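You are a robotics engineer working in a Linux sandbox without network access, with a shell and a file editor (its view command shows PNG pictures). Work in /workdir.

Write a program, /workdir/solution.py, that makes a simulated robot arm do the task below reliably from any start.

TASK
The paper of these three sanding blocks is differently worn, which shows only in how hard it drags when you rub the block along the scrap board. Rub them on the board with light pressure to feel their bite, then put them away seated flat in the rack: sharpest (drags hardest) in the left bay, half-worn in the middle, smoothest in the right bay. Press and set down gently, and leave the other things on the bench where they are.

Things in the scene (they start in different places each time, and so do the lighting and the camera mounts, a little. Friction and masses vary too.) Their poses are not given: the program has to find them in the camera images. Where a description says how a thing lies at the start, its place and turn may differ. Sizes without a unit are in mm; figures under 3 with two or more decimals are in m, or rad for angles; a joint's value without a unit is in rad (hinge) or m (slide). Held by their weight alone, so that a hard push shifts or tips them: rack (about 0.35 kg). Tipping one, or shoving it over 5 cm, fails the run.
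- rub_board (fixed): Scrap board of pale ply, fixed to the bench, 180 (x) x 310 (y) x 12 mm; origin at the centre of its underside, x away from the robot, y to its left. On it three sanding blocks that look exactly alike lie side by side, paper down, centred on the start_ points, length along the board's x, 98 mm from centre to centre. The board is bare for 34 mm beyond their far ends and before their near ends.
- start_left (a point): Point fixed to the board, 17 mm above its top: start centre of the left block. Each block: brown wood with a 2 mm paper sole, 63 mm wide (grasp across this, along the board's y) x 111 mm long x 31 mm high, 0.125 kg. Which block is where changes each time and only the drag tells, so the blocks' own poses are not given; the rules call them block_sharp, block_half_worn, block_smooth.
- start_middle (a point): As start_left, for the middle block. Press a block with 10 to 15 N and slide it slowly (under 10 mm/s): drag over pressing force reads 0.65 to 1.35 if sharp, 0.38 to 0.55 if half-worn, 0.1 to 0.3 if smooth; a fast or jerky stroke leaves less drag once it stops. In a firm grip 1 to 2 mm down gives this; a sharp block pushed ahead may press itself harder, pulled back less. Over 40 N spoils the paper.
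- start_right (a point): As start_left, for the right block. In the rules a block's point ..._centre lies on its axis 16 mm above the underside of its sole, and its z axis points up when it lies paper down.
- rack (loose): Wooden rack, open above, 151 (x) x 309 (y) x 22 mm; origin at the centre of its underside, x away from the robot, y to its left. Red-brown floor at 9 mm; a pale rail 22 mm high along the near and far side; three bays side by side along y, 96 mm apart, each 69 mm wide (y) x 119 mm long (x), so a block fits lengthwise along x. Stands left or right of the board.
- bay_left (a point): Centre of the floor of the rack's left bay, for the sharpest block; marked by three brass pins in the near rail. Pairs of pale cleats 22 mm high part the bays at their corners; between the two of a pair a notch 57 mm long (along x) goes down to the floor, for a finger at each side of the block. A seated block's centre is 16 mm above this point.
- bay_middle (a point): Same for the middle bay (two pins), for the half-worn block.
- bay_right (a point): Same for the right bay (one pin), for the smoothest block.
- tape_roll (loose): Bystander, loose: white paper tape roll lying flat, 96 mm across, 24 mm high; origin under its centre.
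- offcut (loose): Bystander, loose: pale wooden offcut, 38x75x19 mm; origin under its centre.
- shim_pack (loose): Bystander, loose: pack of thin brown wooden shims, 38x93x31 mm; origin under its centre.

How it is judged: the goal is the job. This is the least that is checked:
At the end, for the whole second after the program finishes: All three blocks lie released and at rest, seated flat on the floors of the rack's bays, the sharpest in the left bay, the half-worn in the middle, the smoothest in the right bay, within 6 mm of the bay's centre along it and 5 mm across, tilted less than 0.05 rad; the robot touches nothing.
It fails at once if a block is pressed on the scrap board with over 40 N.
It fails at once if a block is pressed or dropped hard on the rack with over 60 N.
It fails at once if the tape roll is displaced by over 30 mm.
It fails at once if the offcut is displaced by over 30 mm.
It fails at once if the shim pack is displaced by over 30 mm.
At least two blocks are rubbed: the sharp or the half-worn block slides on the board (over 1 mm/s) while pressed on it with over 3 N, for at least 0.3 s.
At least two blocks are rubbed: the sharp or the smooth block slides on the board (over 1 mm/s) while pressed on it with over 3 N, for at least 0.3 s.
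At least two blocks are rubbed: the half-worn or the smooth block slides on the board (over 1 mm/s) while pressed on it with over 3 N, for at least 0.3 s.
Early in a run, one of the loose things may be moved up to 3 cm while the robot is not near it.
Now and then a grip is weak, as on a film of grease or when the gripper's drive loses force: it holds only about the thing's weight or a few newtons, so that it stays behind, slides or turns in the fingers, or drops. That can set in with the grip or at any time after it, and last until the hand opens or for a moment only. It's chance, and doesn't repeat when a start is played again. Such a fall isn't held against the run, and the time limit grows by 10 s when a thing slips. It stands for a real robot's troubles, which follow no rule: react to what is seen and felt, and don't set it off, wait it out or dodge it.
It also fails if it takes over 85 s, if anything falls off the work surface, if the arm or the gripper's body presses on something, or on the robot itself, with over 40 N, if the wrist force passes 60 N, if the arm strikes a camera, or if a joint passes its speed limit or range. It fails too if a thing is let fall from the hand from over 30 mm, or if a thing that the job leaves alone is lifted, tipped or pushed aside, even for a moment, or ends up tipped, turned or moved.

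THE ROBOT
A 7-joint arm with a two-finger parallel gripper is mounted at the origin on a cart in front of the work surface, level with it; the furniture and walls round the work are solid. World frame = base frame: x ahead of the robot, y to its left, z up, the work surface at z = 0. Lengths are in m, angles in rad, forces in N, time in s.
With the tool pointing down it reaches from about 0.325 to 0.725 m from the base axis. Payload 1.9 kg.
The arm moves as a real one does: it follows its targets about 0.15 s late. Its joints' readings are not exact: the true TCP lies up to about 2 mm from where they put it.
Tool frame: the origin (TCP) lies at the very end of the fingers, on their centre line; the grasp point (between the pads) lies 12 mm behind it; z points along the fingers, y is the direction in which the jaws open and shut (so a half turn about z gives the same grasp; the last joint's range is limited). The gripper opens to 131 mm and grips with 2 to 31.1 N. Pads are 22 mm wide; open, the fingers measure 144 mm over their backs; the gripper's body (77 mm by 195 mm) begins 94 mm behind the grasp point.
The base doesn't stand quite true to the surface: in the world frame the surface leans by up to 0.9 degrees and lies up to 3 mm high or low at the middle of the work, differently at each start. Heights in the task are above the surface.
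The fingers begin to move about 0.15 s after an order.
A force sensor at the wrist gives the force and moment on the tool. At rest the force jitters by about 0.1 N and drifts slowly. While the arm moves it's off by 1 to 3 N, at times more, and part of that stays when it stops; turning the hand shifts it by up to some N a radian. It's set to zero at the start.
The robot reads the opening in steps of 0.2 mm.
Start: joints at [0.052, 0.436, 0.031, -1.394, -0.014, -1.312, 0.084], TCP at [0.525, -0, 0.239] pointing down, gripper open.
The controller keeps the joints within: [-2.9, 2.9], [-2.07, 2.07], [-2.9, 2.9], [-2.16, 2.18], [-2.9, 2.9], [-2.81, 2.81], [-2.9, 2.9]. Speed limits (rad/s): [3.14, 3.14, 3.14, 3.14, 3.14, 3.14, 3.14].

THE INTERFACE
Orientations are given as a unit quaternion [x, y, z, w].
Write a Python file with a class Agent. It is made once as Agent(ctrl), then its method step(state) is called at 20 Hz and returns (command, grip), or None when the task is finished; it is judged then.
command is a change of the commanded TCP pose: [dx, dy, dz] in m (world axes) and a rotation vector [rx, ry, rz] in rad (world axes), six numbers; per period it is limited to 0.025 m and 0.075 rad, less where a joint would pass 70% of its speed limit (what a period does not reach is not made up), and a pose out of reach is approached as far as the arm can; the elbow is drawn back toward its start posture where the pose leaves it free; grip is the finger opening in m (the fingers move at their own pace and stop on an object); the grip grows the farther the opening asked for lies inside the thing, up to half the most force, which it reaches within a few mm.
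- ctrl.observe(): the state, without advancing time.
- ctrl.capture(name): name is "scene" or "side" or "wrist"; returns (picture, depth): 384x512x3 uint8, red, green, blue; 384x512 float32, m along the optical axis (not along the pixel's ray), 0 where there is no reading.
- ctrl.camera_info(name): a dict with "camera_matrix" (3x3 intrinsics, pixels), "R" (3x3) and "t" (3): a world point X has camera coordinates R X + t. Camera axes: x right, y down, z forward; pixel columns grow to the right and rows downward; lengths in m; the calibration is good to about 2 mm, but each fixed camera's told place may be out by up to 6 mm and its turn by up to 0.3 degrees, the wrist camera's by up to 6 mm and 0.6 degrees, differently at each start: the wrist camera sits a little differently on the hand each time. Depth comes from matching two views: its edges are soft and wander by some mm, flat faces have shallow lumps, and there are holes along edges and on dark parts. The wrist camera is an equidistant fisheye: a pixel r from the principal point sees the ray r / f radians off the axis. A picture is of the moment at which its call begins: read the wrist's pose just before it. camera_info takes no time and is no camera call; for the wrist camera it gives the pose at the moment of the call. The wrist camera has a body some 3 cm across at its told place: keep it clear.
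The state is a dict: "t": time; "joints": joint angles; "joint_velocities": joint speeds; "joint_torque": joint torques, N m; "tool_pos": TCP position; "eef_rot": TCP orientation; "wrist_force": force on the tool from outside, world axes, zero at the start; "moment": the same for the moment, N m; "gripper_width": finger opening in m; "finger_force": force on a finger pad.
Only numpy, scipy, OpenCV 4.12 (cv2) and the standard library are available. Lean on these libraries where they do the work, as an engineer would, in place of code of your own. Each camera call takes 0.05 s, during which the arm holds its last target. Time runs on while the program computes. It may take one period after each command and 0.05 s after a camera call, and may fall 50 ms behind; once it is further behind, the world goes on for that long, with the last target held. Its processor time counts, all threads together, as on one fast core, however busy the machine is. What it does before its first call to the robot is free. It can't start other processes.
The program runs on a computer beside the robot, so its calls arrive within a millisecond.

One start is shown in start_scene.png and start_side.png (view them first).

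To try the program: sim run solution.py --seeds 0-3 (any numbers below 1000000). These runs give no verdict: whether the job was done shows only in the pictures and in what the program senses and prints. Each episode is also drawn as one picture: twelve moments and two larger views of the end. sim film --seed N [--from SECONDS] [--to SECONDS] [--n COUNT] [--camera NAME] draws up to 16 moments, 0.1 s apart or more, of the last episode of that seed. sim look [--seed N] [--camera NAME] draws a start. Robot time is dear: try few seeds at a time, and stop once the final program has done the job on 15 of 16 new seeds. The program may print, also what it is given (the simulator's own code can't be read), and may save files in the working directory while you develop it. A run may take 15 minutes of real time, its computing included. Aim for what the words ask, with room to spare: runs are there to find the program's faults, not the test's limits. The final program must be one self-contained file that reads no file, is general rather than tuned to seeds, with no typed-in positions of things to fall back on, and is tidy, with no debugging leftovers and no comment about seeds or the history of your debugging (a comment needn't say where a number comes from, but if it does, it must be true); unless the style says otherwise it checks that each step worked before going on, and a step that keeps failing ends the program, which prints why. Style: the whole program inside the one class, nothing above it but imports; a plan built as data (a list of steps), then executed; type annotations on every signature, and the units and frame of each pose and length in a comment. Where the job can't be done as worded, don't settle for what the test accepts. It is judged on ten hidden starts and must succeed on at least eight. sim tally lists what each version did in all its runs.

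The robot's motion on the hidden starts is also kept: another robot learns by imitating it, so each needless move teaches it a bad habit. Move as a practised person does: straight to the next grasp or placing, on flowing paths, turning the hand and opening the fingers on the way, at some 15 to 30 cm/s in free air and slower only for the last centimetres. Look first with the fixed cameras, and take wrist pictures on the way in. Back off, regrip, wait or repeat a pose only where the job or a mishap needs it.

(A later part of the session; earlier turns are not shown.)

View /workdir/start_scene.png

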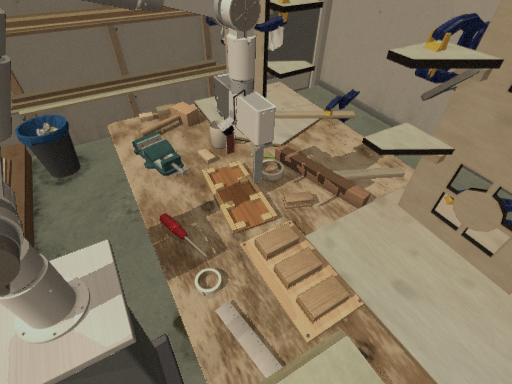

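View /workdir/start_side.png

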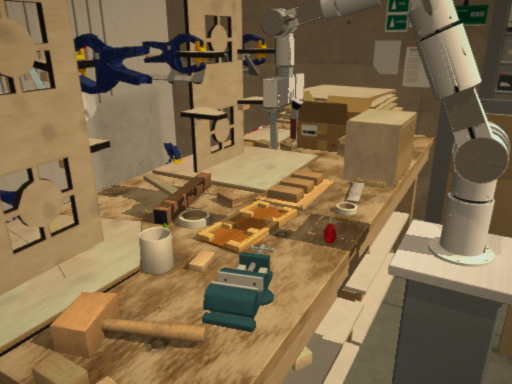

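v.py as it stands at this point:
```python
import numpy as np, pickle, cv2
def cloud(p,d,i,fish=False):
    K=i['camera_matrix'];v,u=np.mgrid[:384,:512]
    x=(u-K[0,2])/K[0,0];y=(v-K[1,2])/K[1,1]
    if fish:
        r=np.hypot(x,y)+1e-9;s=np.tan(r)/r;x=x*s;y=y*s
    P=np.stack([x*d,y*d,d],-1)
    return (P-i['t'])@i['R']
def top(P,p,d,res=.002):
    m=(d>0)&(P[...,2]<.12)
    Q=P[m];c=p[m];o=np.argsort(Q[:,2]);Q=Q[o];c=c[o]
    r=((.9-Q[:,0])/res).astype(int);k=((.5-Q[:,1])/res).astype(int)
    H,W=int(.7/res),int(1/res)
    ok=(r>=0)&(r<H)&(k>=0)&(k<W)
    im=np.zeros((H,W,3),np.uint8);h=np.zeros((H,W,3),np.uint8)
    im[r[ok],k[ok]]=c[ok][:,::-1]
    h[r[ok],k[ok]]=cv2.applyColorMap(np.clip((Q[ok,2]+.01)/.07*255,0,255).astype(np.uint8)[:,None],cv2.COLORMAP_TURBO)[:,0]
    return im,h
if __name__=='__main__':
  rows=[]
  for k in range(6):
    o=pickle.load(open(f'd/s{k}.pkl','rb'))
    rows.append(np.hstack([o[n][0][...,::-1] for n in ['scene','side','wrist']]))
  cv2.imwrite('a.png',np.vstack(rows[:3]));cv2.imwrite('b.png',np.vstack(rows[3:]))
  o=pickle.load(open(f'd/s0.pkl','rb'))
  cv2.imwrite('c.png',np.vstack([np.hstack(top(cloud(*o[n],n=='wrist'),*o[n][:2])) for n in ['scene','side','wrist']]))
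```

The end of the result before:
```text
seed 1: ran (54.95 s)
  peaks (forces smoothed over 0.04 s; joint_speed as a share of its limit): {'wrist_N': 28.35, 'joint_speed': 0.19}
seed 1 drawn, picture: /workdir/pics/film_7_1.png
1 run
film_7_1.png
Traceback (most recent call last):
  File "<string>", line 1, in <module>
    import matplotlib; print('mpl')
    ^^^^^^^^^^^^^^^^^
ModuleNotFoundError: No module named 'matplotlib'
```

```bash
cd /workdir; cat > t2.py <<'E'
import numpy as np, pickle, cv2
from v import cloud
np.set_printoptions(precision=2,suppress=True,linewidth=200)
log,pics=pickle.load(open('d/p2.pkl','rb'))
for n,(tag,cmd,p,st) in enumerate(log):
    if st['t']<24 and n%2==0 or tag in('back','fwd','back2') and n%4==0: print(f"{st['t']:.2f}",tag,cmd[:3]*1000,(p-cmd)*1000,st['wrist_force'],st['moment'],round(st['gripper_width']*1000,1),round(st['finger_force'],1))
ims=[]
for tag,st,p,d,i in pics[:9]:
    P=cloud(p,d,i,True);h=P[...,2];lo=0 if st['tool_pos'][2]<1 else 0
    H=cv2.applyColorMap(np.clip((h+.01)/.12*255,0,255).astype(np.uint8),cv2.COLORMAP_TURBO);H[d==0]=0
    ims.append(np.hstack([p[...,::-1],H]))
cv2.imwrite('a.png',np.vstack([np.hstack([ims[a],ims[b]]) for a,b in [(0,1),(3,5),(6,7),(8,4)]]))
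E
python3 t2.py > o.txt; head -c 29000 o.txt
```

View /workdir/a.png

View /workdir/pics/film_7_1.png

```text
0.00  [522.33   1.12 236.22] [0. 0. 0. 0. 0. 0.] [0. 0. 0.] [ 0.   -0.01  0.  ] 131.2 0.0
0.10 go [522.34   1.51 235.48] [ 0.01 -0.43  0.77 -0.02 -0.02  0.71] [ 0.18 -0.04  0.04] [-0. -0. -0.] 131.2 0.0
0.20 go [522.38   3.85 231.03] [ 0.46 -2.73  5.17 -0.06 -1.32  4.22] [-0.07 -0.08 -0.07] [-0.01  0.01  0.  ] 126.5 0.0
0.30 go [522.47   9.1  221.09] [ 1.78 -6.92 13.54 -0.94 -6.02  9.94] [-0.09  0.04  0.74] [-0.02  0.    0.01] 107.9 0.0
0.40 go [522.61  17.3  205.53] [  2.2  -11.01  20.93  -1.4   -6.39  17.72] [ 0.28 -0.31  1.25] [-0.02 -0.    0.01] 94.2 0.0
0.50 go [522.79  27.84 185.54] [  2.31 -14.46  27.13  -1.97  -5.71  25.22] [-0.03  0.78  1.14] [-0.01  0.01  0.  ] 92.3 0.0
0.60 go [523.    39.66 163.11] [  2.27 -16.52  31.23  -1.83  -5.02  30.26] [0.14 0.26 0.24] [-0.01  0.01  0.01] 91.9 0.0
0.70 go [523.21  51.49 140.68] [  2.17 -16.81  32.16  -1.68  -4.15  32.31] [ 0.29 -0.14 -1.13] [-0.01  0.   -0.01] 91.9 0.0
0.80 go [523.39  62.03 120.69] [  1.97 -15.39  29.76  -1.68  -3.25  30.97] [-0.26 -0.49  0.13] [ 0.  0. -0.] 91.9 0.0
0.95 go [523.58  73.23  99.43] [  1.13 -12.05  23.65  -1.92  -1.06  25.85] [-0.41  0.31  0.2 ] [0.01 0.04 0.01] 91.9 0.0
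1.05 go [523.65  76.97  92.35] [ 1.63 -7.42 14.46 -2.24 -2.43 16.21] [-0.74 -0.05  0.24] [ 0.02 -0.   -0.  ] 91.9 0.0
1.15 go [523.67  78.15  90.1 ] [ 1.08 -2.7   6.27 -2.24 -1.27  9.03] [-0.51  0.26 -1.1 ] [0.03 0.   0.  ] 91.9 0.0
1.25 go [523.67  78.21  90.  ] [ 2.25 -1.87  3.36 -2.85 -4.81  2.01] [0.1  0.09 0.21] [-0.01  0.01 -0.  ] 91.9 0.0
1.35 go [523.67  78.21  90.  ] [ 2.75 -1.48  2.81 -2.58 -6.49 -0.33] [ 0.01 -0.03  0.43] [-0. -0. -0.] 91.9 0.0
1.45 go [523.67  78.21  90.  ] [ 2.95 -1.53  2.83 -2.43 -7.27 -1.3 ] [0.1  0.14 0.28] [-0.01  0.   -0.  ] 91.9 0.0
1.55 go [523.67  78.21  90.  ] [ 2.87 -1.5   2.71 -2.45 -7.09 -1.46] [0.13 0.01 0.56] [-0.  0.  0.] 91.9 0.0
1.65 go [523.67  78.21  90.  ] [ 2.79 -1.54  2.53 -2.53 -6.8  -1.62] [-0.07  0.25  0.48] [-0.01 -0.    0.01] 91.9 0.0
1.75 go [523.67  78.21  90.  ] [ 2.76 -1.53  2.46 -2.57 -6.69 -1.62] [-0.05  0.05  0.5 ] [ 0.  0. -0.] 91.9 0.0
1.90 go [523.67  78.21  88.84] [ 2.73 -1.51  3.57 -2.6  -6.59 -1.67] [0.16 0.04 0.4 ] [-0.    0.01  0.  ] 91.9 0.0
2.00 go [523.67  78.21  82.55] [ 3.04 -1.47  9.14 -2.35 -7.53 -1.68] [0.   0.07 0.71] [-0.01  0.    0.  ] 91.9 0.0
2.10 go [523.67  78.21  70.19] [ 3.29 -1.16 16.83 -1.98 -8.31 -1.18] [0.02 0.24 0.55] [-0.    0.01 -0.  ] 91.9 0.0
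2.20 go [523.67  78.21  54.  ] [ 3.18 -1.12 22.42 -2.1  -7.77 -1.05] [ 0.68  0.59 -0.48] [-0.    0.01  0.  ] 91.9 0.0
2.30 go [523.67  78.21  37.81] [ 2.73 -1.13 23.46 -2.49 -6.13 -0.85] [0.82 0.6  0.3 ] [-0.  0.  0.] 91.9 0.0
2.40 go [523.67  78.21  25.45] [ 2.29 -1.15 19.58 -2.8  -4.57 -0.85] [ 0.3  -0.32  0.83] [0.   0.   0.01] 91.9 0.0
2.50 go [523.67  78.21  19.16] [ 1.72 -1.13 12.07 -3.05 -3.01 -0.84] [ 0.27  0.58 -0.39] [-0.    0.01  0.01] 91.9 0.0
2.60 go [523.67  78.21  18.  ] [ 1.72 -1.14  5.15 -3.01 -3.15 -0.81] [-0.23  0.48 -0.45] [0.   0.01 0.  ] 91.9 0.0
2.70 go [523.67  78.21  18.  ] [ 2.05 -1.11  4.37 -3.07 -4.29  2.8 ] [-3.23 -0.71  8.67] [0.2  0.73 0.17] 91.9 4.2
2.80 go [523.67  78.21  18.  ] [ 2.04 -1.06  4.29 -2.85 -4.69  3.22] [-3.93 -0.47  9.46] [0.3  0.84 0.18] 91.9 4.7
2.90 go [523.67  78.21  18.  ] [ 2.08 -1.07  4.31 -2.75 -4.91  3.4 ] [-4.13 -0.41  9.43] [0.33 0.87 0.19] 91.9 4.8
3.00 go [523.67  78.21  18.  ] [ 2.07 -1.09  4.3  -2.8  -4.89  3.52] [-4.43 -0.38  9.77] [0.33 0.88 0.2 ] 91.9 4.8
3.15 close [523.67  78.21  18.  ] [ 2.09 -1.07  4.29 -2.83 -4.98  3.64] [-4.05 -0.38  9.62] [0.34 0.88 0.2 ] 91.9 4.8
3.25 close [523.67  78.21  18.  ] [ 2.41  1.05  4.13  1.41 -5.77  2.07] [-3.14  4.09  8.15] [1.2  0.81 0.19] 87.3 4.5
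3.35 close [523.67  78.21  18.  ] [  4.74   5.09   4.01   6.15 -12.1    2.04] [-0.5   3.93  5.63] [ 1.11 -0.    0.01] 68.8 2.9
3.45 close [523.67  78.21  18.  ] [  5.38   3.41   4.16   4.86 -13.42  -0.34] [0.32 3.53 5.92] [ 0.93 -0.13 -0.01] 47.9 2.8
3.55 close [523.67  78.21  18.  ] [  5.49   4.49   4.17   5.68 -13.73   1.04] [0.76 4.39 5.31] [ 0.98 -0.11  0.01] 41.1 2.8
3.65 close [523.67  78.21  18.  ] [  5.44   3.83   4.18   4.84 -13.58   0.7 ] [0.56 3.23 5.43] [ 0.79 -0.1  -0.01] 40.1 2.9
3.75 close [523.67  78.21  18.  ] [  5.43   3.92   4.16   5.06 -13.55   0.65] [0.84 3.66 5.55] [ 0.89 -0.08  0.  ] 40.1 2.9
3.85 close [523.67  78.21  18.  ] [  5.45   3.91   4.15   5.13 -13.54   0.48] [0.55 3.95 5.53] [ 0.92 -0.07  0.  ] 40.0 2.9
3.95 close [523.67  78.21  18.  ] [  5.43   3.89   4.17   5.14 -13.56   0.44] [0.53 3.81 5.52] [ 0.94 -0.07  0.01] 40.0 2.9
4.10 press [523.67  78.21  17.8 ] [  5.41   3.88   4.35   5.02 -13.55   0.51] [0.32 3.84 5.25] [ 0.91 -0.08  0.01] 40.0 2.9
4.20 press [523.67  78.21  17.4 ] [  5.47   3.91   4.78   5.08 -13.6    0.63] [0.31 3.89 6.19] [ 0.96 -0.05  0.01] 40.0 3.3
4.30 press [523.67  78.21  17.  ] [  5.45   3.9    5.1    5.04 -13.46   0.82] [-0.28  4.14  7.68] [1.02 0.04 0.02] 40.0 4.0
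4.40 press [523.67  78.21  16.6 ] [  5.49   3.94   5.51   5.   -13.55   1.28] [-0.71  4.04  9.2 ] [1.06 0.15 0.04] 40.0 4.7
4.50 press [523.67  78.21  16.2 ] [  5.5    3.92   5.84   4.98 -13.54   1.5 ] [-1.1   4.19 10.85] [1.1  0.26 0.05] 40.0 5.4
4.60 press [523.67  78.21  15.8 ] [  5.53   3.96   6.22   4.99 -13.62   1.86] [-1.52  4.06 11.92] [1.14 0.37 0.05] 40.0 6.2
4.70 press [523.67  78.21  15.4 ] [  5.57   3.91   6.62   4.94 -13.66   2.05] [-2.43  3.97 13.53] [1.18 0.49 0.07] 40.0 6.9
4.80 press [523.67  78.21  15.  ] [  5.56   3.92   7.01   4.93 -13.65   2.31] [-2.62  4.32 15.14] [1.23 0.6  0.09] 40.0 7.7
4.90 press [523.67  78.21  15.  ] [  5.56   3.93   6.95   4.97 -13.64   2.53] [-3.28  4.07 16.56] [1.26 0.69 0.09] 40.0 8.3
5.00 press [523.67  78.21  15.  ] [  5.57   3.93   6.96   4.93 -13.71   2.59] [-3.4   3.93 16.68] [1.26 0.72 0.09] 40.0 8.5
5.10 press [523.67  78.21  15.  ] [  5.54   3.89   6.94   4.86 -13.63   2.65] [-3.36  4.29 16.4 ] [1.27 0.73 0.1 ] 40.0 8.5
5.20 press [523.67  78.21  15.  ] [  5.55   3.93   6.94   4.91 -13.68   2.65] [-3.32  4.15 16.6 ] [1.27 0.72 0.09] 40.0 8.5
5.30 press [523.67  78.21  15.  ] [  5.57   3.9    6.97   4.89 -13.75   2.57] [-3.26  3.99 16.7 ] [1.27 0.72 0.11] 40.0 8.5
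5.40 back [522.88  78.33  15.  ] [  6.35   3.75   6.95   4.88 -13.75   2.55] [-3.41  3.91 16.79] [1.26 0.74 0.1 ] 40.0 8.5
5.50 back [522.09  78.46  15.  ] [  7.17   3.65   6.94   4.81 -14.39   2.64] [-3.31  3.76 17.56] [1.26 0.72 0.1 ] 40.0 8.9
5.60 back [521.3   78.58  15.  ] [  7.95   3.57   6.94   4.85 -15.84   2.52] [-2.84  3.9  17.54] [1.22 0.56 0.08] 40.0 8.9
5.70 back [520.51  78.71  15.  ] [  8.68   3.45   6.95   4.99 -17.54   2.12] [-1.85  3.58 16.62] [1.17 0.36 0.07] 40.0 8.4
5.80 back [519.72  78.83  15.  ] [  9.44   3.34   6.97   5.13 -19.3    1.57] [-0.91  3.42 15.85] [1.11 0.15 0.03] 40.0 8.0
5.90 back [518.93  78.96  15.  ] [ 10.21   3.21   7.     5.25 -21.1    1.02] [-0.1   3.34 14.89] [ 1.06 -0.06  0.01] 40.0 7.5
6.00 back [518.14  79.08  15.  ] [ 10.96   3.06   6.99   5.43 -22.81   0.29] [ 0.37  2.86 14.  ] [ 1.   -0.27 -0.01] 40.0 7.0
6.10 back [517.35  79.21  15.  ] [ 11.7    3.     7.01   5.64 -24.54  -0.3 ] [ 1.62  3.06 13.16] [ 0.94 -0.48 -0.04] 40.0 6.5
6.20 back [516.56  79.33  15.  ] [ 12.44   2.83   7.03   5.76 -26.29  -0.92] [ 2.51  3.02 12.12] [ 0.88 -0.68 -0.06] 40.0 6.1
6.30 back [515.77  79.46  15.  ] [ 13.21   2.7    7.09   5.9  -28.08  -1.54] [ 3.51  2.64 10.9 ] [ 0.83 -0.89 -0.08] 40.0 5.6
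6.40 back [514.98  79.58  15.  ] [ 13.95   2.6    7.08   6.07 -29.79  -2.09] [ 4.24  2.56 10.2 ] [ 0.77 -1.09 -0.11] 40.0 5.1
6.50 back [514.19  79.71  15.  ] [ 14.69   2.47   7.1    6.23 -31.48  -2.79] [5.3  2.27 9.1 ] [ 0.72 -1.3  -0.13] 40.0 4.7
6.60 back [513.4   79.83  15.  ] [ 15.3    2.3    7.11   6.24 -32.9   -3.24] [6.21 2.35 8.31] [ 0.65 -1.46 -0.15] 40.0 4.3
6.70 back [512.61  79.96  15.  ] [ 15.37   1.97   7.09   5.87 -32.99  -3.52] [5.95 1.59 8.61] [ 0.59 -1.49 -0.15] 40.0 4.3
6.80 back [511.82  80.08  15.  ] [ 15.35   1.82   7.16   5.68 -32.93  -3.51] [6.05 2.02 8.22] [ 0.59 -1.44 -0.15] 40.0 4.4
6.90 back [511.82  80.08  15.  ] [ 14.57   1.86   7.16   5.58 -32.85  -3.47] [6.25 1.83 8.52] [ 0.56 -1.45 -0.15] 40.0 4.4
7.00 back [511.82  80.08  15.  ] [ 14.29   1.86   7.14   5.53 -32.78  -3.65] [6.49 1.9  8.66] [ 0.56 -1.45 -0.15] 40.0 4.4
7.10 back [511.82  80.08  15.  ] [ 14.28   1.9    7.16   5.56 -32.96  -3.62] [6.55 1.71 8.6 ] [ 0.56 -1.45 -0.15] 40.0 4.4
7.20 back [511.82  80.08  15.  ] [ 14.27   1.84   7.18   5.52 -32.94  -3.79] [6.47 1.67 8.72] [ 0.56 -1.46 -0.15] 40.0 4.3
7.30 back [511.82  80.08  15.  ] [ 14.3    1.89   7.18   5.62 -33.03  -3.89] [6.48 1.74 8.43] [ 0.56 -1.46 -0.15] 40.0 4.3
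7.40 fwd [512.61  79.96  15.  ] [ 13.44   1.96   7.15   5.54 -32.92  -3.99] [6.73 1.8  8.55] [ 0.56 -1.46 -0.15] 40.0 4.3
7.50 fwd [513.4   79.83  15.  ] [ 12.67   2.1    7.15   5.49 -32.73  -3.74] [6.26 1.8  8.33] [ 0.52 -1.4  -0.15] 40.0 4.1
7.60 fwd [514.19  79.71  15.  ] [ 11.92   2.22   7.17   5.19 -31.52  -3.2 ] [5.8  1.76 8.17] [ 0.52 -1.28 -0.13] 40.0 4.1
7.70 fwd [514.98  79.58  15.  ] [ 11.19   2.35   7.16   5.01 -29.92  -2.79] [4.99 1.84 8.99] [ 0.63 -1.08 -0.11] 40.0 4.5
7.80 fwd [515.77  79.46  15.  ] [ 10.46   2.44   7.15   4.89 -28.3   -2.49] [ 3.87  2.22 10.36] [ 0.71 -0.87 -0.08] 40.0 4.9
7.90 fwd [516.56  79.33  15.  ] [  9.69   2.56   7.13   4.77 -26.56  -2.01] [ 3.09  2.32 10.96] [ 0.76 -0.67 -0.07] 40.0 5.4
8.00 fwd [517.35  79.21  15.  ] [  8.94   2.72   7.09   4.69 -24.77  -1.49] [ 2.24  2.5  12.14] [ 0.81 -0.47 -0.05] 40.0 5.9
8.10 fwd [518.14  79.08  15.  ] [  8.19   2.84   7.07   4.61 -23.02  -1.08] [ 1.26  2.45 13.06] [ 0.86 -0.27 -0.01] 40.0 6.3
8.20 fwd [518.93  78.96  15.  ] [  7.44   2.91   7.07   4.47 -21.28  -0.71] [ 0.58  2.84 13.78] [ 0.9  -0.06  0.  ] 40.0 6.8
8.30 fwd [519.72  78.83  15.  ] [  6.65   3.05   7.04   4.33 -19.44  -0.16] [-0.63  2.77 15.02] [0.95 0.15 0.02] 40.0 7.3
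8.40 fwd [520.51  78.71  15.  ] [  5.91   3.17   7.01   4.18 -17.68   0.49] [-1.32  2.85 15.94] [1.02 0.35 0.05] 40.0 7.8
8.50 fwd [521.3   78.58  15.  ] [  5.19   3.26   7.03   4.03 -16.     0.97] [-2.2   3.05 16.87] [1.07 0.57 0.06] 40.0 8.3
8.60 fwd [522.09  78.46  15.  ] [  4.41   3.39   7.     3.89 -14.19   1.52] [-3.57  3.39 17.66] [1.14 0.78 0.09] 40.0 8.7
8.70 fwd [522.88  78.33  15.  ] [  3.6    3.53   6.99   3.76 -12.36   2.12] [-4.51  3.32 18.71] [1.18 0.98 0.11] 40.0 9.2
8.80 fwd [523.67  78.21  15.  ] [  2.87   3.65   6.98   3.58 -10.6    2.76] [-5.45  3.45 19.46] [1.24 1.19 0.13] 40.0 9.7
8.90 fwd [524.46  78.08  15.  ] [ 2.11  3.75  6.96  3.44 -8.83  3.19] [-6.31  3.6  20.81] [1.28 1.4  0.15] 40.0 10.1
9.00 fwd [525.25  77.96  15.  ] [ 1.38  3.91  6.97  3.31 -7.09  3.88] [-7.21  3.61 21.66] [1.34 1.61 0.17] 40.0 10.6
9.10 fwd [526.04  77.83  15.  ] [ 0.58  4.03  6.93  3.15 -5.25  4.51] [-8.2   3.79 22.42] [1.39 1.81 0.19] 40.0 11.1
9.20 fwd [526.83  77.71  15.  ] [-0.16  4.12  6.94  3.01 -3.49  5.1 ] [-8.92  3.96 23.48] [1.45 2.02 0.21] 40.0 11.5
9.30 fwd [527.62  77.58  15.  ] [-0.93  4.22  6.91  2.85 -1.68  5.51] [-9.79  4.18 24.46] [1.5  2.24 0.23] 40.0 12.0
9.40 fwd [527.62  77.58  15.  ] [-0.83  4.23  6.95  2.79 -0.18  6.16] [-10.72   4.22  25.15] [1.55 2.42 0.25] 40.0 12.5
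9.50 fwd [527.62  77.58  15.  ] [-0.91  4.27  6.9   2.71  0.58  6.41] [-10.91   4.31  25.35] [1.56 2.48 0.26] 40.0 12.5
9.60 fwd [527.62  77.58  15.  ] [-0.86  4.23  6.91  2.67  0.63  6.38] [-10.84   4.2   25.49] [1.55 2.48 0.26] 40.0 12.5
9.70 fwd [527.62  77.58  15.  ] [-0.83  4.21  6.93  2.64  0.58  6.43] [-11.04   4.21  25.47] [1.55 2.49 0.26] 40.0 12.5
9.80 fwd [527.62  77.58  15.  ] [-0.88  4.25  6.89  2.66  0.68  6.51] [-11.12   4.16  25.55] [1.55 2.49 0.26] 40.0 12.5
9.90 back2 [526.83  77.71  15.  ] [-0.08  4.11  6.92  2.66  0.67  6.55] [-11.     4.09  25.55] [1.55 2.49 0.26] 40.0 12.5
10.00 back2 [526.04  77.83  15.  ] [0.7  3.98 6.91 2.67 0.52 6.38] [-10.73   4.33  25.89] [1.58 2.44 0.26] 40.0 12.8
10.10 back2 [525.25  77.96  15.  ] [ 1.47  3.87  6.9   2.94 -0.74  6.26] [-10.26   4.35  25.92] [1.59 2.31 0.24] 40.0 12.8
10.20 back2 [524.46  78.08  15.  ] [ 2.27  3.73  6.91  3.02 -2.47  5.86] [-9.11  3.78 25.52] [1.49 2.11 0.22] 40.0 12.4
10.30 back2 [523.67  78.21  15.  ] [ 3.03  3.61  6.93  3.16 -4.27  5.42] [-8.27  3.63 24.33] [1.44 1.9  0.21] 40.0 12.0
10.40 back2 [522.88  78.33  15.  ] [ 3.75  3.51  6.91  3.21 -5.97  5.14] [-7.37  3.78 23.38] [1.39 1.69 0.18] 40.0 11.5
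10.50 back2 [522.09  78.46  15.  ] [ 4.53  3.36  6.91  3.24 -7.76  4.65] [-6.54  3.55 22.55] [1.35 1.49 0.17] 40.0 11.1
10.60 back2 [521.3   78.58  15.  ] [ 5.29  3.27  6.95  3.42 -9.58  4.13] [-5.38  3.37 21.49] [1.29 1.28 0.14] 40.0 10.6
10.70 back2 [520.51  78.71  15.  ] [  6.05   3.17   6.94   3.61 -11.34   3.52] [-4.68  3.27 20.72] [1.24 1.07 0.12] 40.0 10.1
10.80 back2 [519.72  78.83  15.  ] [  6.84   3.05   6.98   3.72 -13.18   3.  ] [-3.9   3.15 19.58] [1.18 0.86 0.1 ] 40.0 9.7
10.90 back2 [519.72  78.83  15.  ] [  6.83   3.05   6.99   3.86 -14.87   2.52] [-2.72  3.02 18.79] [1.12 0.67 0.08] 40.0 9.2
11.00 back2 [519.72  78.83  15.  ] [  6.81   3.09   7.     4.   -15.42   2.26] [-2.59  2.81 18.33] [1.12 0.63 0.07] 40.0 9.1
11.10 back2 [519.72  78.83  15.  ] [  6.8    3.01   6.98   3.94 -15.5    2.15] [-2.49  2.98 18.53] [1.12 0.61 0.07] 40.0 9.1
11.20 back2 [519.72  78.83  15.  ] [  6.74   3.04   6.95   3.95 -15.42   2.19] [-2.36  3.01 18.43] [1.12 0.61 0.08] 40.0 9.1
11.30 back2 [519.72  78.83  15.  ] [  6.83   3.01   7.     3.96 -15.6    2.17] [-2.55  3.08 18.29] [1.12 0.61 0.07] 40.0 9.1
11.45 lift [519.72  78.83  19.17] [  6.82   2.99   2.87   4.   -15.74   1.95] [-2.18  2.92 17.14] [1.08 0.57 0.07] 40.0 8.5
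11.55 lift [519.72  78.83  29.78] [  6.56   2.95  -7.48   3.87 -15.67   0.2 ] [2.84 2.67 2.74] [ 0.49 -0.39 -0.04] 40.0 1.3
11.65 lift [519.72  78.83  45.  ] [  0.29  -1.   -18.36  -3.38  -0.35  -1.23] [-0.49 -1.23 -1.11] [-0.05  0.04 -0.  ] 40.0 0.0
11.75 lift [519.72  78.83  60.22] [  2.32  -0.18 -18.63  -1.79  -5.39  -0.27] [0.29 0.08 0.13] [ 0.03 -0.01  0.01] 40.0 0.0
11.85 lift [519.72  78.83  70.83] [  3.01  -0.75 -13.78  -1.88  -7.49  -1.06] [-0.63 -0.35  1.16] [-0.02  0.01 -0.  ] 40.0 0.0
11.95 lift [519.72  78.83  74.8 ] [ 3.36 -0.43 -5.41 -1.35 -8.94 -0.5 ] [ 0.45 -0.15  0.91] [ 0.01  0.02 -0.  ] 40.0 0.0
12.05 lift [519.72  78.83  75.  ] [ 3.27 -0.82  0.56 -1.79 -8.75 -0.79] [ 0.37 -0.25  0.33] [-0.    0.01 -0.  ] 40.0 0.0
12.15 lift [519.72  78.83  75.  ] [ 2.49 -0.9   1.57 -2.32 -6.35 -0.76] [ 0.04  0.07 -0.2 ] [ 0.01  0.   -0.  ] 40.0 0.0
12.25 lift [519.72  78.83  75.  ] [ 2.26 -1.36  1.64 -2.93 -5.4  -1.13] [ 0.2   0.17 -0.03] [-0.    0.01  0.  ] 40.0 0.0
12.35 lift [519.72  78.83  75.  ] [ 2.36 -1.48  1.8  -2.96 -5.49 -1.27] [ 0.21 -0.15  0.02] [-0. -0.  0.] 40.0 0.0
12.50 carry [519.74  78.37  75.  ] [ 2.51 -0.82  2.04 -2.65 -5.91 -0.99] [0.01 0.19 0.19] [0.   0.01 0.  ] 40.0 0.0
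12.60 carry [519.86  75.47  75.  ] [ 2.45  1.95  2.15 -2.33 -6.05 -1.52] [-0.09  0.27  0.42] [0.01 0.   0.  ] 40.0 0.0
12.70 carry [520.15  68.47  75.  ] [ 2.58  7.06  2.43 -2.   -6.56 -1.55] [-0.34  0.47  0.94] [0.02 0.01 0.  ] 40.0 0.0
12.80 carry [520.66  56.53  75.  ] [ 2.46 13.41  2.58 -1.93 -6.72 -2.02] [0.03 0.42 0.12] [0.03 0.01 0.  ] 40.0 0.0
12.90 carry [521.38  39.45  75.  ] [ 2.05 20.25  2.41 -2.07 -6.47 -2.65] [1.49 0.98 0.08] [0.03 0.01 0.01] 40.0 0.0
13.00 carry [522.3   17.58  75.  ] [ 1.81 26.74  2.38 -2.12 -6.42 -3.93] [-0.1  -0.56  0.91] [ 0.03  0.   -0.  ] 40.0 0.0
13.10 carry [523.38  -8.26  75.  ] [ 1.7  32.37  2.45 -2.19 -6.53 -5.4 ] [-0.59  1.47  0.25] [0.02 0.01 0.  ] 40.0 0.0
13.20 carry [524.59 -36.93  75.  ] [ 1.12 36.6   2.41 -2.36 -6.35 -6.76] [-0.4   0.74  0.93] [0.03 0.02 0.  ] 40.0 0.0
13.30 carry [525.86 -67.08  75.  ] [ 1.35 38.58  3.06 -2.67 -7.91 -8.92] [0.82 1.43 0.47] [ 0.01 -0.    0.01] 40.0 0.0
13.40 carry [527.13 -97.23  75.  ] [  1.14  39.05   3.01  -2.69  -7.6  -10.28] [-0.01 -0.33 -0.3 ] [ 0.01  0.01 -0.  ] 40.0 0.0
13.50 carry [ 528.33 -125.91   75.  ] [  1.1   37.52   2.95  -2.97  -7.45 -10.7 ] [-0.73  0.34  0.09] [0. 0. 0.] 40.0 0.0
13.60 carry [ 529.42 -151.75   75.  ] [  0.96  33.98   2.83  -3.25  -7.1  -11.01] [-0.2  -0.91 -0.25] [-0.02  0.01  0.  ] 40.0 0.0
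13.70 carry [ 530.34 -173.62   75.  ] [  0.9   28.92   2.68  -3.35  -6.83 -10.6 ] [-0.13 -0.54 -1.36] [-0.02  0.01  0.01] 40.0 0.0
13.80 carry [ 531.06 -190.7    75.  ] [  0.82  22.53   2.52  -3.48  -6.49 -10.07] [ 0.54 -1.31 -0.34] [-0.03  0.    0.01] 40.0 0.0
13.95 carry [ 531.74 -206.72   75.  ] [ 0.09 14.27  2.27 -3.45 -4.74 -8.81] [-1.31  0.32 -0.26] [-0.01  0.08  0.01] 40.0 0.0
14.05 carry [ 531.94 -211.52   75.  ] [ 2.33  8.37  2.26 -2.19 -7.08 -3.93] [ 0.56 -0.66  0.7 ] [-0.01 -0.01  0.01] 40.0 0.0
14.15 carry [ 532.   -212.94   75.  ] [ 1.59  1.4   2.13 -3.2  -5.65 -4.32] [ 0.47 -0.41  0.2 ] [-0.04  0.02  0.01] 40.0 0.0
14.25 carry [ 532. -213.   75.] [ 2.62  0.33  2.16 -1.78 -6.39 -1.09] [0.26 0.23 0.45] [-0. -0.  0.] 40.0 0.0
14.35 carry [ 532. -213.   75.] [ 2.8  -0.22  2.32 -1.83 -6.48 -0.11] [0.03 0.12 0.11] [-0.    0.01  0.01] 40.0 0.0
14.45 carry [ 532. -213.   75.] [ 2.85 -0.35  2.33 -1.9  -6.47  0.23] [-0.4   0.29  0.05] [0.01 0.01 0.01] 40.0 0.0
14.55 carry [ 532. -213.   75.] [ 2.83 -0.59  2.36 -2.09 -6.49  0.24] [-0.16  0.37 -0.12] [0.   0.01 0.  ] 40.0 0.0
14.65 carry [ 532. -213.   75.] [ 2.79 -0.81  2.3  -2.14 -6.47  0.07] [-0.01  0.11  0.06] [0.   0.01 0.01] 40.0 0.0
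14.75 carry [ 532. -213.   75.] [ 2.78 -0.96  2.35 -2.19 -6.52 -0.33] [ 0.13  0.18 -0.09] [0.01 0.01 0.  ] 40.0 0.0
14.90 carry [ 532.   -213.     74.19] [ 2.81 -1.11  3.12 -2.21 -6.54 -0.67] [-0.02  0.5  -0.11] [-0.    0.01  0.  ] 40.0 0.0
15.00 carry [ 532.   -213.     69.94] [ 2.97 -1.25  7.18 -2.44 -6.94 -0.86] [0.1  0.07 0.39] [0.01 0.02 0.  ] 40.0 0.0
15.10 carry [ 532.   -213.     62.12] [ 3.46 -1.48 12.04 -2.95 -8.31 -0.85] [-0.22 -0.72  0.75] [-0.    0.   -0.01] 40.0 0.0
15.20 carry [ 532.   -213.     52.88] [ 3.04 -1.21 14.15 -2.33 -7.16 -0.88] [-0.04 -0.36 -0.62] [0.   0.02 0.01] 40.0 0.0
15.30 carry [ 532.   -213.     45.06] [ 2.67 -1.04 12.95 -1.88 -6.   -0.84] [-0.4   0.66 -0.52] [-0.    0.01  0.  ] 40.0 0.0
15.40 carry [ 532.   -213.     40.81] [ 2.33 -0.87  8.75 -1.42 -4.93 -0.93] [0.5  0.08 0.15] [-0.    0.01  0.  ] 40.0 0.0
15.50 carry [ 532. -213.   40.] [ 2.22 -0.83  4.24 -1.37 -4.63 -0.83] [ 0.42 -0.08  1.02] [ 0.05  0.01 -0.  ] 40.0 0.9
15.60 carry [ 532. -213.   40.] [ 2.27 -0.86  4.09 -1.73 -4.9   0.03] [-2.13  1.18  7.32] [0.47 0.53 0.04] 40.0 3.8
15.70 carry [ 532. -213.   40.] [ 2.32 -0.86  4.1  -1.87 -5.39  0.02] [-2.42  1.25  7.37] [0.5  0.58 0.04] 40.0 3.8
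15.80 carry [ 532. -213.   40.] [ 2.33 -0.87  4.1  -1.84 -5.52 -0.19] [-2.4   1.68  7.61] [0.56 0.6  0.05] 40.0 3.9
15.90 carry [ 532. -213.   40.] [ 2.37 -0.85  4.09 -1.95 -5.54 -0.05] [-2.43  1.78  7.98] [0.58 0.6  0.05] 40.0 4.0
16.05 carry [ 532.   -213.     42.43] [ 2.34 -0.9   1.66 -2.06 -5.48 -0.07] [-2.54  1.85  8.  ] [0.58 0.61 0.04] 40.0 4.0
16.15 carry [ 532.   -213.     48.62] [ 2.29 -0.83 -4.41 -1.95 -5.51 -0.62] [-0.71  0.71  2.55] [0.21 0.21 0.01] 40.0 1.4
16.25 carry [ 532.  -213.    57.5] [  1.27  -0.68 -10.56  -1.09  -2.65  -1.27] [-0.48  0.48 -1.16] [ 0.01  0.03 -0.  ] 40.0 0.0
16.35 carry [ 532.   -213.     66.38] [  2.27  -1.27 -10.35  -2.28  -5.31  -1.3 ] [-0.37 -0.36 -0.07] [-0.   -0.   -0.01] 40.0 0.0
16.45 carry [ 532.   -213.     72.57] [ 2.82 -1.43 -7.02 -2.83 -6.99 -1.28] [ 0.21  0.43 -0.13] [0.   0.01 0.  ] 40.0 0.0
16.55 carry [ 532.   -213.     74.89] [ 3.06 -1.51 -2.04 -3.1  -7.91 -1.16] [-0.26  0.22 -0.08] [-0.    0.01  0.01] 40.0 0.0
16.65 carry [ 532.   -212.94   75.  ] [ 2.99 -1.47  1.34 -2.91 -7.7  -1.03] [-0.01  0.25  0.31] [0.   0.01 0.  ] 40.0 0.0
16.75 carry [ 531.94 -211.52   75.  ] [ 2.64 -2.58  1.88 -2.28 -6.37 -0.58] [-0.4   0.24  0.4 ] [-0.  0. -0.] 40.0 0.0
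16.85 carry [ 531.74 -206.72   75.  ] [ 2.84 -7.21  2.15 -2.65 -6.51 -1.22] [ 0.06 -0.18 -0.06] [-0.03 -0.01 -0.  ] 40.0 0.0
16.95 carry [ 531.34 -197.32   75.  ] [  2.99 -12.76   2.22  -2.48  -6.16  -0.2 ] [-0.23 -0.57  0.7 ] [-0.02 -0.    0.  ] 40.0 0.0
17.05 carry [ 530.73 -182.79   75.  ] [  3.35 -18.8    2.12  -2.08  -6.16   1.43] [ 0.24 -0.25  0.  ] [-0.02  0.01  0.01] 40.0 0.0
17.15 carry [ 529.91 -163.24   75.  ] [  3.64 -25.59   2.28  -2.45  -6.31   2.61] [ 0.7   0.49 -0.28] [-0.04  0.    0.  ] 40.0 0.0
17.25 carry [ 528.9  -139.26   75.  ] [  4.13 -31.38   2.42  -2.33  -6.5    4.52] [-0.16 -0.44 -0.69] [-0.02  0.   -0.  ] 40.0 0.0
17.35 carry [ 527.74 -111.85   75.  ] [  4.62 -36.37   2.66  -2.39  -6.95   5.89] [ 0.13 -0.91 -1.39] [-0.02  0.    0.01] 40.0 0.0
17.45 carry [526.5  -82.25  75.  ] [  4.9  -39.64   2.77  -2.2   -7.06   7.16] [0.03 0.05 1.01] [-0.01  0.01  0.01] 40.0 0.0
17.55 carry [525.22 -51.92  75.  ] [  5.19 -41.09   2.95  -2.02  -7.43   8.02] [ 0.57  0.83 -1.3 ] [-0.  0. -0.] 40.0 0.0
17.65 carry [523.98 -22.32  75.  ] [  5.23 -40.48   3.03  -1.78  -7.54   8.78] [-0.72 -0.76 -0.13] [-0.01  0.01 -0.01] 40.0 0.0
17.75 carry [522.82   5.1   75.  ] [  5.11 -37.94   3.1   -1.48  -7.63   9.01] [-0.51  0.69  0.73] [0.01 0.01 0.01] 40.0 0.0
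17.85 carry [521.81  29.07  75.  ] [  4.88 -33.53   3.17  -1.17  -7.78   9.05] [0.98 0.38 0.14] [ 0.02  0.01 -0.  ] 40.0 0.0
17.95 carry [520.99  48.62  75.  ] [  4.5  -27.8    3.17  -0.94  -7.78   8.49] [ 0.05  0.48 -0.72] [ 0.02  0.01 -0.  ] 40.0 0.0
18.05 carry [520.38  63.15  75.  ] [  3.77 -21.02   3.07  -0.55  -7.62   7.48] [ 0.62  0.94 -0.01] [ 0.03  0.01 -0.  ] 40.0 0.0
18.15 carry [519.98  72.55  75.  ] [  3.27 -14.2    3.41  -0.13  -8.4    5.64] [ 0.35  0.62 -0.03] [ 0.02  0.01 -0.  ] 40.0 0.0
18.25 carry [519.78  77.35  75.  ] [ 3.02 -7.99  3.41 -0.4  -8.35  3.99] [0.45 0.35 0.65] [0.04 0.01 0.  ] 40.0 0.0
18.35 carry [519.72  78.77  75.  ] [ 2.73 -3.87  2.9  -1.26 -7.37  1.65] [0.23 0.31 0.28] [ 0.01  0.01 -0.01] 40.0 0.0
18.45 carry [519.72  78.83  75.  ] [ 2.65 -1.73  2.56 -1.71 -6.81 -0.01] [-0.5   0.34  0.12] [ 0.01  0.   -0.  ] 40.0 0.0
18.55 carry [519.72  78.83  75.  ] [ 2.64 -1.72  2.4  -2.33 -6.5  -1.48] [-0.28  0.01  0.12] [-0.    0.01 -0.  ] 40.0 0.0
18.65 down [519.72  78.83  74.93] [ 2.69 -1.73  2.41 -2.53 -6.46 -1.82] [-0.13  0.01 -0.05] [-0.    0.01  0.  ] 40.0 0.0
18.75 down [519.72  78.83  73.48] [ 2.69 -1.64  3.79 -2.69 -6.38 -1.54] [-0.03 -0.21  0.24] [-0.    0.01 -0.  ] 40.0 0.0
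18.85 down [519.72  78.83  69.1 ] [ 3.06 -1.5   7.4  -2.63 -7.03 -1.43] [0.22 0.19 0.45] [-0.    0.02 -0.  ] 40.0 0.0
18.95 down [519.72  78.83  61.6 ] [ 3.62 -1.27 11.7  -2.37 -8.37 -1.11] [ 0.37 -0.19  0.09] [-0.    0.01  0.  ] 40.0 0.0
19.05 down [519.72  78.83  51.81] [ 3.21 -1.19 14.64 -2.41 -7.43 -1.08] [-0.07  0.22 -0.15] [0.   0.01 0.  ] 40.0 0.0
19.15 down [519.72  78.83  41.19] [ 2.96 -1.15 16.05 -2.5  -6.66 -0.93] [-0.2  -0.77 -0.66] [-0.01 -0.    0.  ] 40.0 0.0
19.25 down [519.72  78.83  31.4 ] [ 2.61 -1.15 15.34 -2.66 -5.68 -0.87] [ 0.82 -0.25  0.58] [-0.01  0.    0.01] 40.0 0.0
19.35 down [519.72  78.83  23.9 ] [ 2.46 -1.16 12.81 -2.67 -5.24 -0.96] [ 0.08  0.18 -0.42] [-0.    0.    0.01] 40.0 0.0
19.45 down [519.72  78.83  19.52] [ 2.34 -1.2   9.03 -2.76 -5.   -0.91] [ 0.06 -0.62  0.17] [-0.    0.01  0.  ] 40.0 0.0
19.55 down [519.72  78.83  18.07] [ 2.34 -1.15  5.19 -2.66 -5.1  -0.9 ] [ 0.02 -0.03 -0.4 ] [0.   0.01 0.01] 40.0 0.0
19.65 down [519.72  78.83  18.  ] [ 2.48 -1.16  4.37 -2.69 -5.66  0.29] [-2.39 -0.01  6.83] [0.15 0.52 0.06] 40.0 3.3
19.75 down [519.72  78.83  18.  ] [ 2.46 -1.12  4.28 -2.6  -5.86  0.59] [-3.34  0.03  8.98] [0.24 0.7  0.07] 40.0 4.5
19.85 down [519.72  78.83  18.  ] [ 2.43 -1.18  4.28 -2.66 -5.96  0.52] [-3.42  0.1   8.99] [0.24 0.72 0.08] 40.0 4.4
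19.95 down [519.72  78.83  18.  ] [ 2.47 -1.17  4.3  -2.6  -6.14  0.62] [-3.45  0.17  9.02] [0.23 0.71 0.07] 40.0 4.4
20.05 down [519.72  78.83  18.  ] [ 2.49 -1.16  4.28 -2.55 -6.22  0.48] [-3.47  0.15  8.98] [0.24 0.71 0.07] 40.0 4.5
20.15 down [519.72  78.83  18.  ] [ 2.47 -1.17  4.28 -2.54 -6.22  0.45] [-3.47 -0.03  8.92] [0.24 0.7  0.07] 40.0 4.5
20.25 down [519.72  78.83  18.  ] [ 2.09 -6.58  4.53 -9.94 -5.51 -1.37] [-3.31 -5.29  9.42] [-0.98  0.82  0.08] 53.3 4.8
20.35 down [519.72  78.83  18.  ] [  3.89  -6.3    4.6   -9.01 -10.23  -2.51] [-0.18 -4.42  6.88] [-0.73  0.11  0.01] 73.8 3.5
20.45 down [519.72  78.83  18.  ] [  3.81  -7.22   4.7   -9.4  -10.    -3.67] [-0.76 -4.68  7.03] [-0.73  0.26  0.03] 89.2 3.9
20.55 down [519.72  78.83  18.  ] [  4.07  -6.55   4.67  -9.08 -10.69  -2.67] [-0.42 -4.8   8.05] [-0.71  0.14  0.01] 91.6 4.0
20.65 down [519.72  78.83  18.  ] [  4.05  -6.31   4.65  -8.07 -10.58  -3.87] [-0.51 -4.08  7.46] [-0.5   0.13  0.02] 91.9 3.7
20.75 down [519.72  78.83  18.23] [  4.07  -6.31   4.41  -8.11 -10.6   -3.6 ] [-0.56 -4.32  7.69] [-0.51  0.14  0.01] 91.9 3.8
20.85 down [519.72  78.83  22.86] [  4.08  -6.28  -0.2   -8.11 -10.52  -3.44] [-0.6  -4.42  7.34] [-0.57  0.13  0.01] 91.9 3.6
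20.95 down [519.72  78.83  35.25] [  2.22  -3.18 -12.21  -4.16  -5.27  -3.99] [ 0.12 -0.54 -1.05] [ 0.   -0.01  0.  ] 91.9 0.0
21.05 down [519.72  78.83  53.  ] [  0.91  -0.87 -21.    -3.06  -1.79  -0.71] [ 0.05  0.11 -0.75] [ 0.02  0.01 -0.01] 91.9 0.0
21.15 down [519.72  78.83  70.75] [  2.43  -1.04 -21.79  -2.42  -5.53  -1.1 ] [ 0.34  0.18 -1.34] [-0. -0.  0.] 91.9 0.0
21.25 down [519.72  78.83  83.14] [  2.91  -0.62 -16.45  -1.75  -7.34  -0.6 ] [-0.49 -0.3  -0.78] [ 0.01  0.02 -0.  ] 91.9 0.0
21.35 down [519.72  78.83  87.77] [ 3.45 -0.64 -6.64 -1.29 -9.35 -0.84] [-0.46  0.06  0.31] [-0.    0.01 -0.  ] 91.9 0.0
21.45 go [519.73  78.9   88.  ] [ 3.26 -0.73  0.33 -1.28 -9.07 -0.97] [ 0.11 -0.16  0.65] [-0.  0.  0.] 91.9 0.0
21.55 go [520.03  80.38  88.03] [ 2.15 -2.33  1.48 -2.16 -6.38 -0.73] [-0.07  0.57  0.25] [ 0.    0.01 -0.  ] 91.9 0.0
21.65 go [520.96  85.04  88.13] [ 1.27 -6.9   1.77 -3.01 -5.61 -2.25] [0.07 0.03 0.02] [-0.03  0.02  0.  ] 91.9 0.0
21.75 go [522.65  93.47  88.3 ] [  0.85 -11.75   2.46  -2.73  -7.03  -2.79] [ 0.09 -0.58  0.21] [-0.02  0.   -0.  ] 91.9 0.0
21.85 go [525.03 105.3   88.55] [ -0.2  -15.94   2.16  -2.52  -6.44  -2.16] [ 0.13 -0.67  0.68] [-0.02  0.01  0.  ] 91.9 0.0
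21.95 go [527.86 119.44  88.84] [ -0.85 -19.24   2.    -2.43  -6.38  -1.63] [ 0.17 -0.21 -0.41] [-0.01  0.01 -0.01] 91.9 0.0
22.05 go [530.86 134.39  89.16] [ -1.23 -20.53   1.82  -2.24  -6.15  -0.69] [ 0.59 -0.78  0.2 ] [-0.01  0.01 -0.  ] 91.9 0.0
22.15 go [533.69 148.53  89.45] [ -1.2  -19.9    1.73  -2.14  -6.06  -0.05] [ 0.38  0.31 -0.46] [-0.   -0.    0.01] 91.9 0.0
22.30 go [537.   165.05  89.79] [ -0.6  -15.55   1.49  -1.23  -6.11   2.06] [0.91 0.81 0.34] [ 0.06 -0.02 -0.  ] 91.9 0.0
22.40 go [538.32 171.59  89.93] [  0.44 -13.9    1.95  -3.52  -6.31  -1.53] [ 0.05 -0.11  0.22] [-0.04 -0.01 -0.  ] 91.9 0.0
22.50 go [538.9  174.51  89.99] [ 1.19 -6.03  1.78 -1.49 -5.74  0.82] [-0.63  0.32  0.44] [0.06 0.01 0.  ] 91.9 0.0
22.60 go [539. 175.  90.] [ 2.03 -2.79  1.91 -2.3  -5.81  0.06] [-0.03  0.7   0.47] [0.01 0.   0.  ] 91.9 0.0
22.70 go [539. 175.  90.] [ 2.57 -2.1   2.22 -2.84 -6.25 -1.38] [-0.2  -0.09  0.19] [-0.   -0.    0.01] 91.9 0.0
22.80 go [539. 175.  90.] [ 2.65 -1.75  2.28 -2.73 -6.25 -1.74] [-0.11  0.33  0.13] [ 0. -0.  0.] 91.9 0.0
22.90 go [539. 175.  90.] [ 2.74 -1.7   2.34 -2.67 -6.41 -1.74] [0.2  0.24 0.26] [-0.    0.01  0.  ] 91.9 0.0
23.00 go [539. 175.  90.] [ 2.68 -1.47  2.3  -2.54 -6.29 -1.43] [-0.08  0.19  0.28] [0.   0.01 0.  ] 91.9 0.0
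23.10 go [539. 175.  90.] [ 2.69 -1.37  2.33 -2.48 -6.35 -1.28] [-0.1   0.26  0.16] [-0.  0.  0.] 91.9 0.0
23.20 go [539. 175.  90.] [ 2.68 -1.29  2.31 -2.41 -6.31 -1.28] [0.07 0.38 0.26] [0.   0.   0.01] 91.9 0.0
23.35 go [539.   175.    86.49] [ 2.66 -1.17  5.77 -2.44 -6.25 -1.03] [-0.12  0.17  0.44] [-0.01  0.    0.01] 91.9 0.0
23.45 go [539.   175.    77.04] [ 3.77 -0.77 13.48 -1.39 -8.91 -0.85] [0.09 0.59 0.87] [-0.   -0.01  0.01] 91.9 0.0
23.55 go [539.   175.    62.35] [ 3.49 -0.48 20.38 -1.14 -8.37 -0.45] [-0.07  0.16  0.7 ] [-0.  0.  0.] 91.9 0.0
23.65 go [539.   175.    45.65] [ 2.95 -0.29 23.61 -1.37 -6.8  -0.05] [-1.12  0.13  0.45] [0.   0.01 0.  ] 91.9 0.0
23.75 go [539.   175.    30.96] [ 2.48 -0.54 22.09 -2.14 -5.18 -0.14] [-0.12 -0.38  0.07] [-0.  0. -0.] 91.9 0.0
23.85 go [539.   175.    21.51] [ 1.95 -0.64 16.   -2.66 -3.57 -0.12] [ 0.06 -0.32 -0.09] [ 0.    0.   -0.01] 91.9 0.0
23.95 go [539.   175.    18.16] [ 1.66 -0.87  8.17 -3.1  -2.96 -0.25] [ 0.1   0.98 -0.36] [0.   0.01 0.01] 91.9 0.0
26.85 back [538.6  175.06  14.6 ] [  4.89  -3.61   7.2   -5.74 -10.52  -1.68] [-3.69 -2.37 17.46] [-0.8   1.   -0.04] 40.1 8.6
27.05 back [537.02 175.31  14.6 ] [  6.4   -3.92   7.15  -5.99 -11.9   -1.17] [-3.3  -2.36 19.03] [-0.84  0.89 -0.04] 40.1 9.3
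27.25 back [535.44 175.56  14.6 ] [  7.97  -4.11   7.21  -5.46 -15.32  -0.65] [-1.6  -2.81 17.32] [-0.88  0.48 -0.02] 40.1 8.6
27.45 back [533.86 175.81  14.6 ] [  9.53  -4.32   7.33  -4.92 -18.85  -0.04] [ 0.35 -2.88 15.19] [-0.91  0.07 -0.  ] 40.1 7.8
27.65 back [532.28 176.06  14.6 ] [ 11.    -4.59   7.37
```

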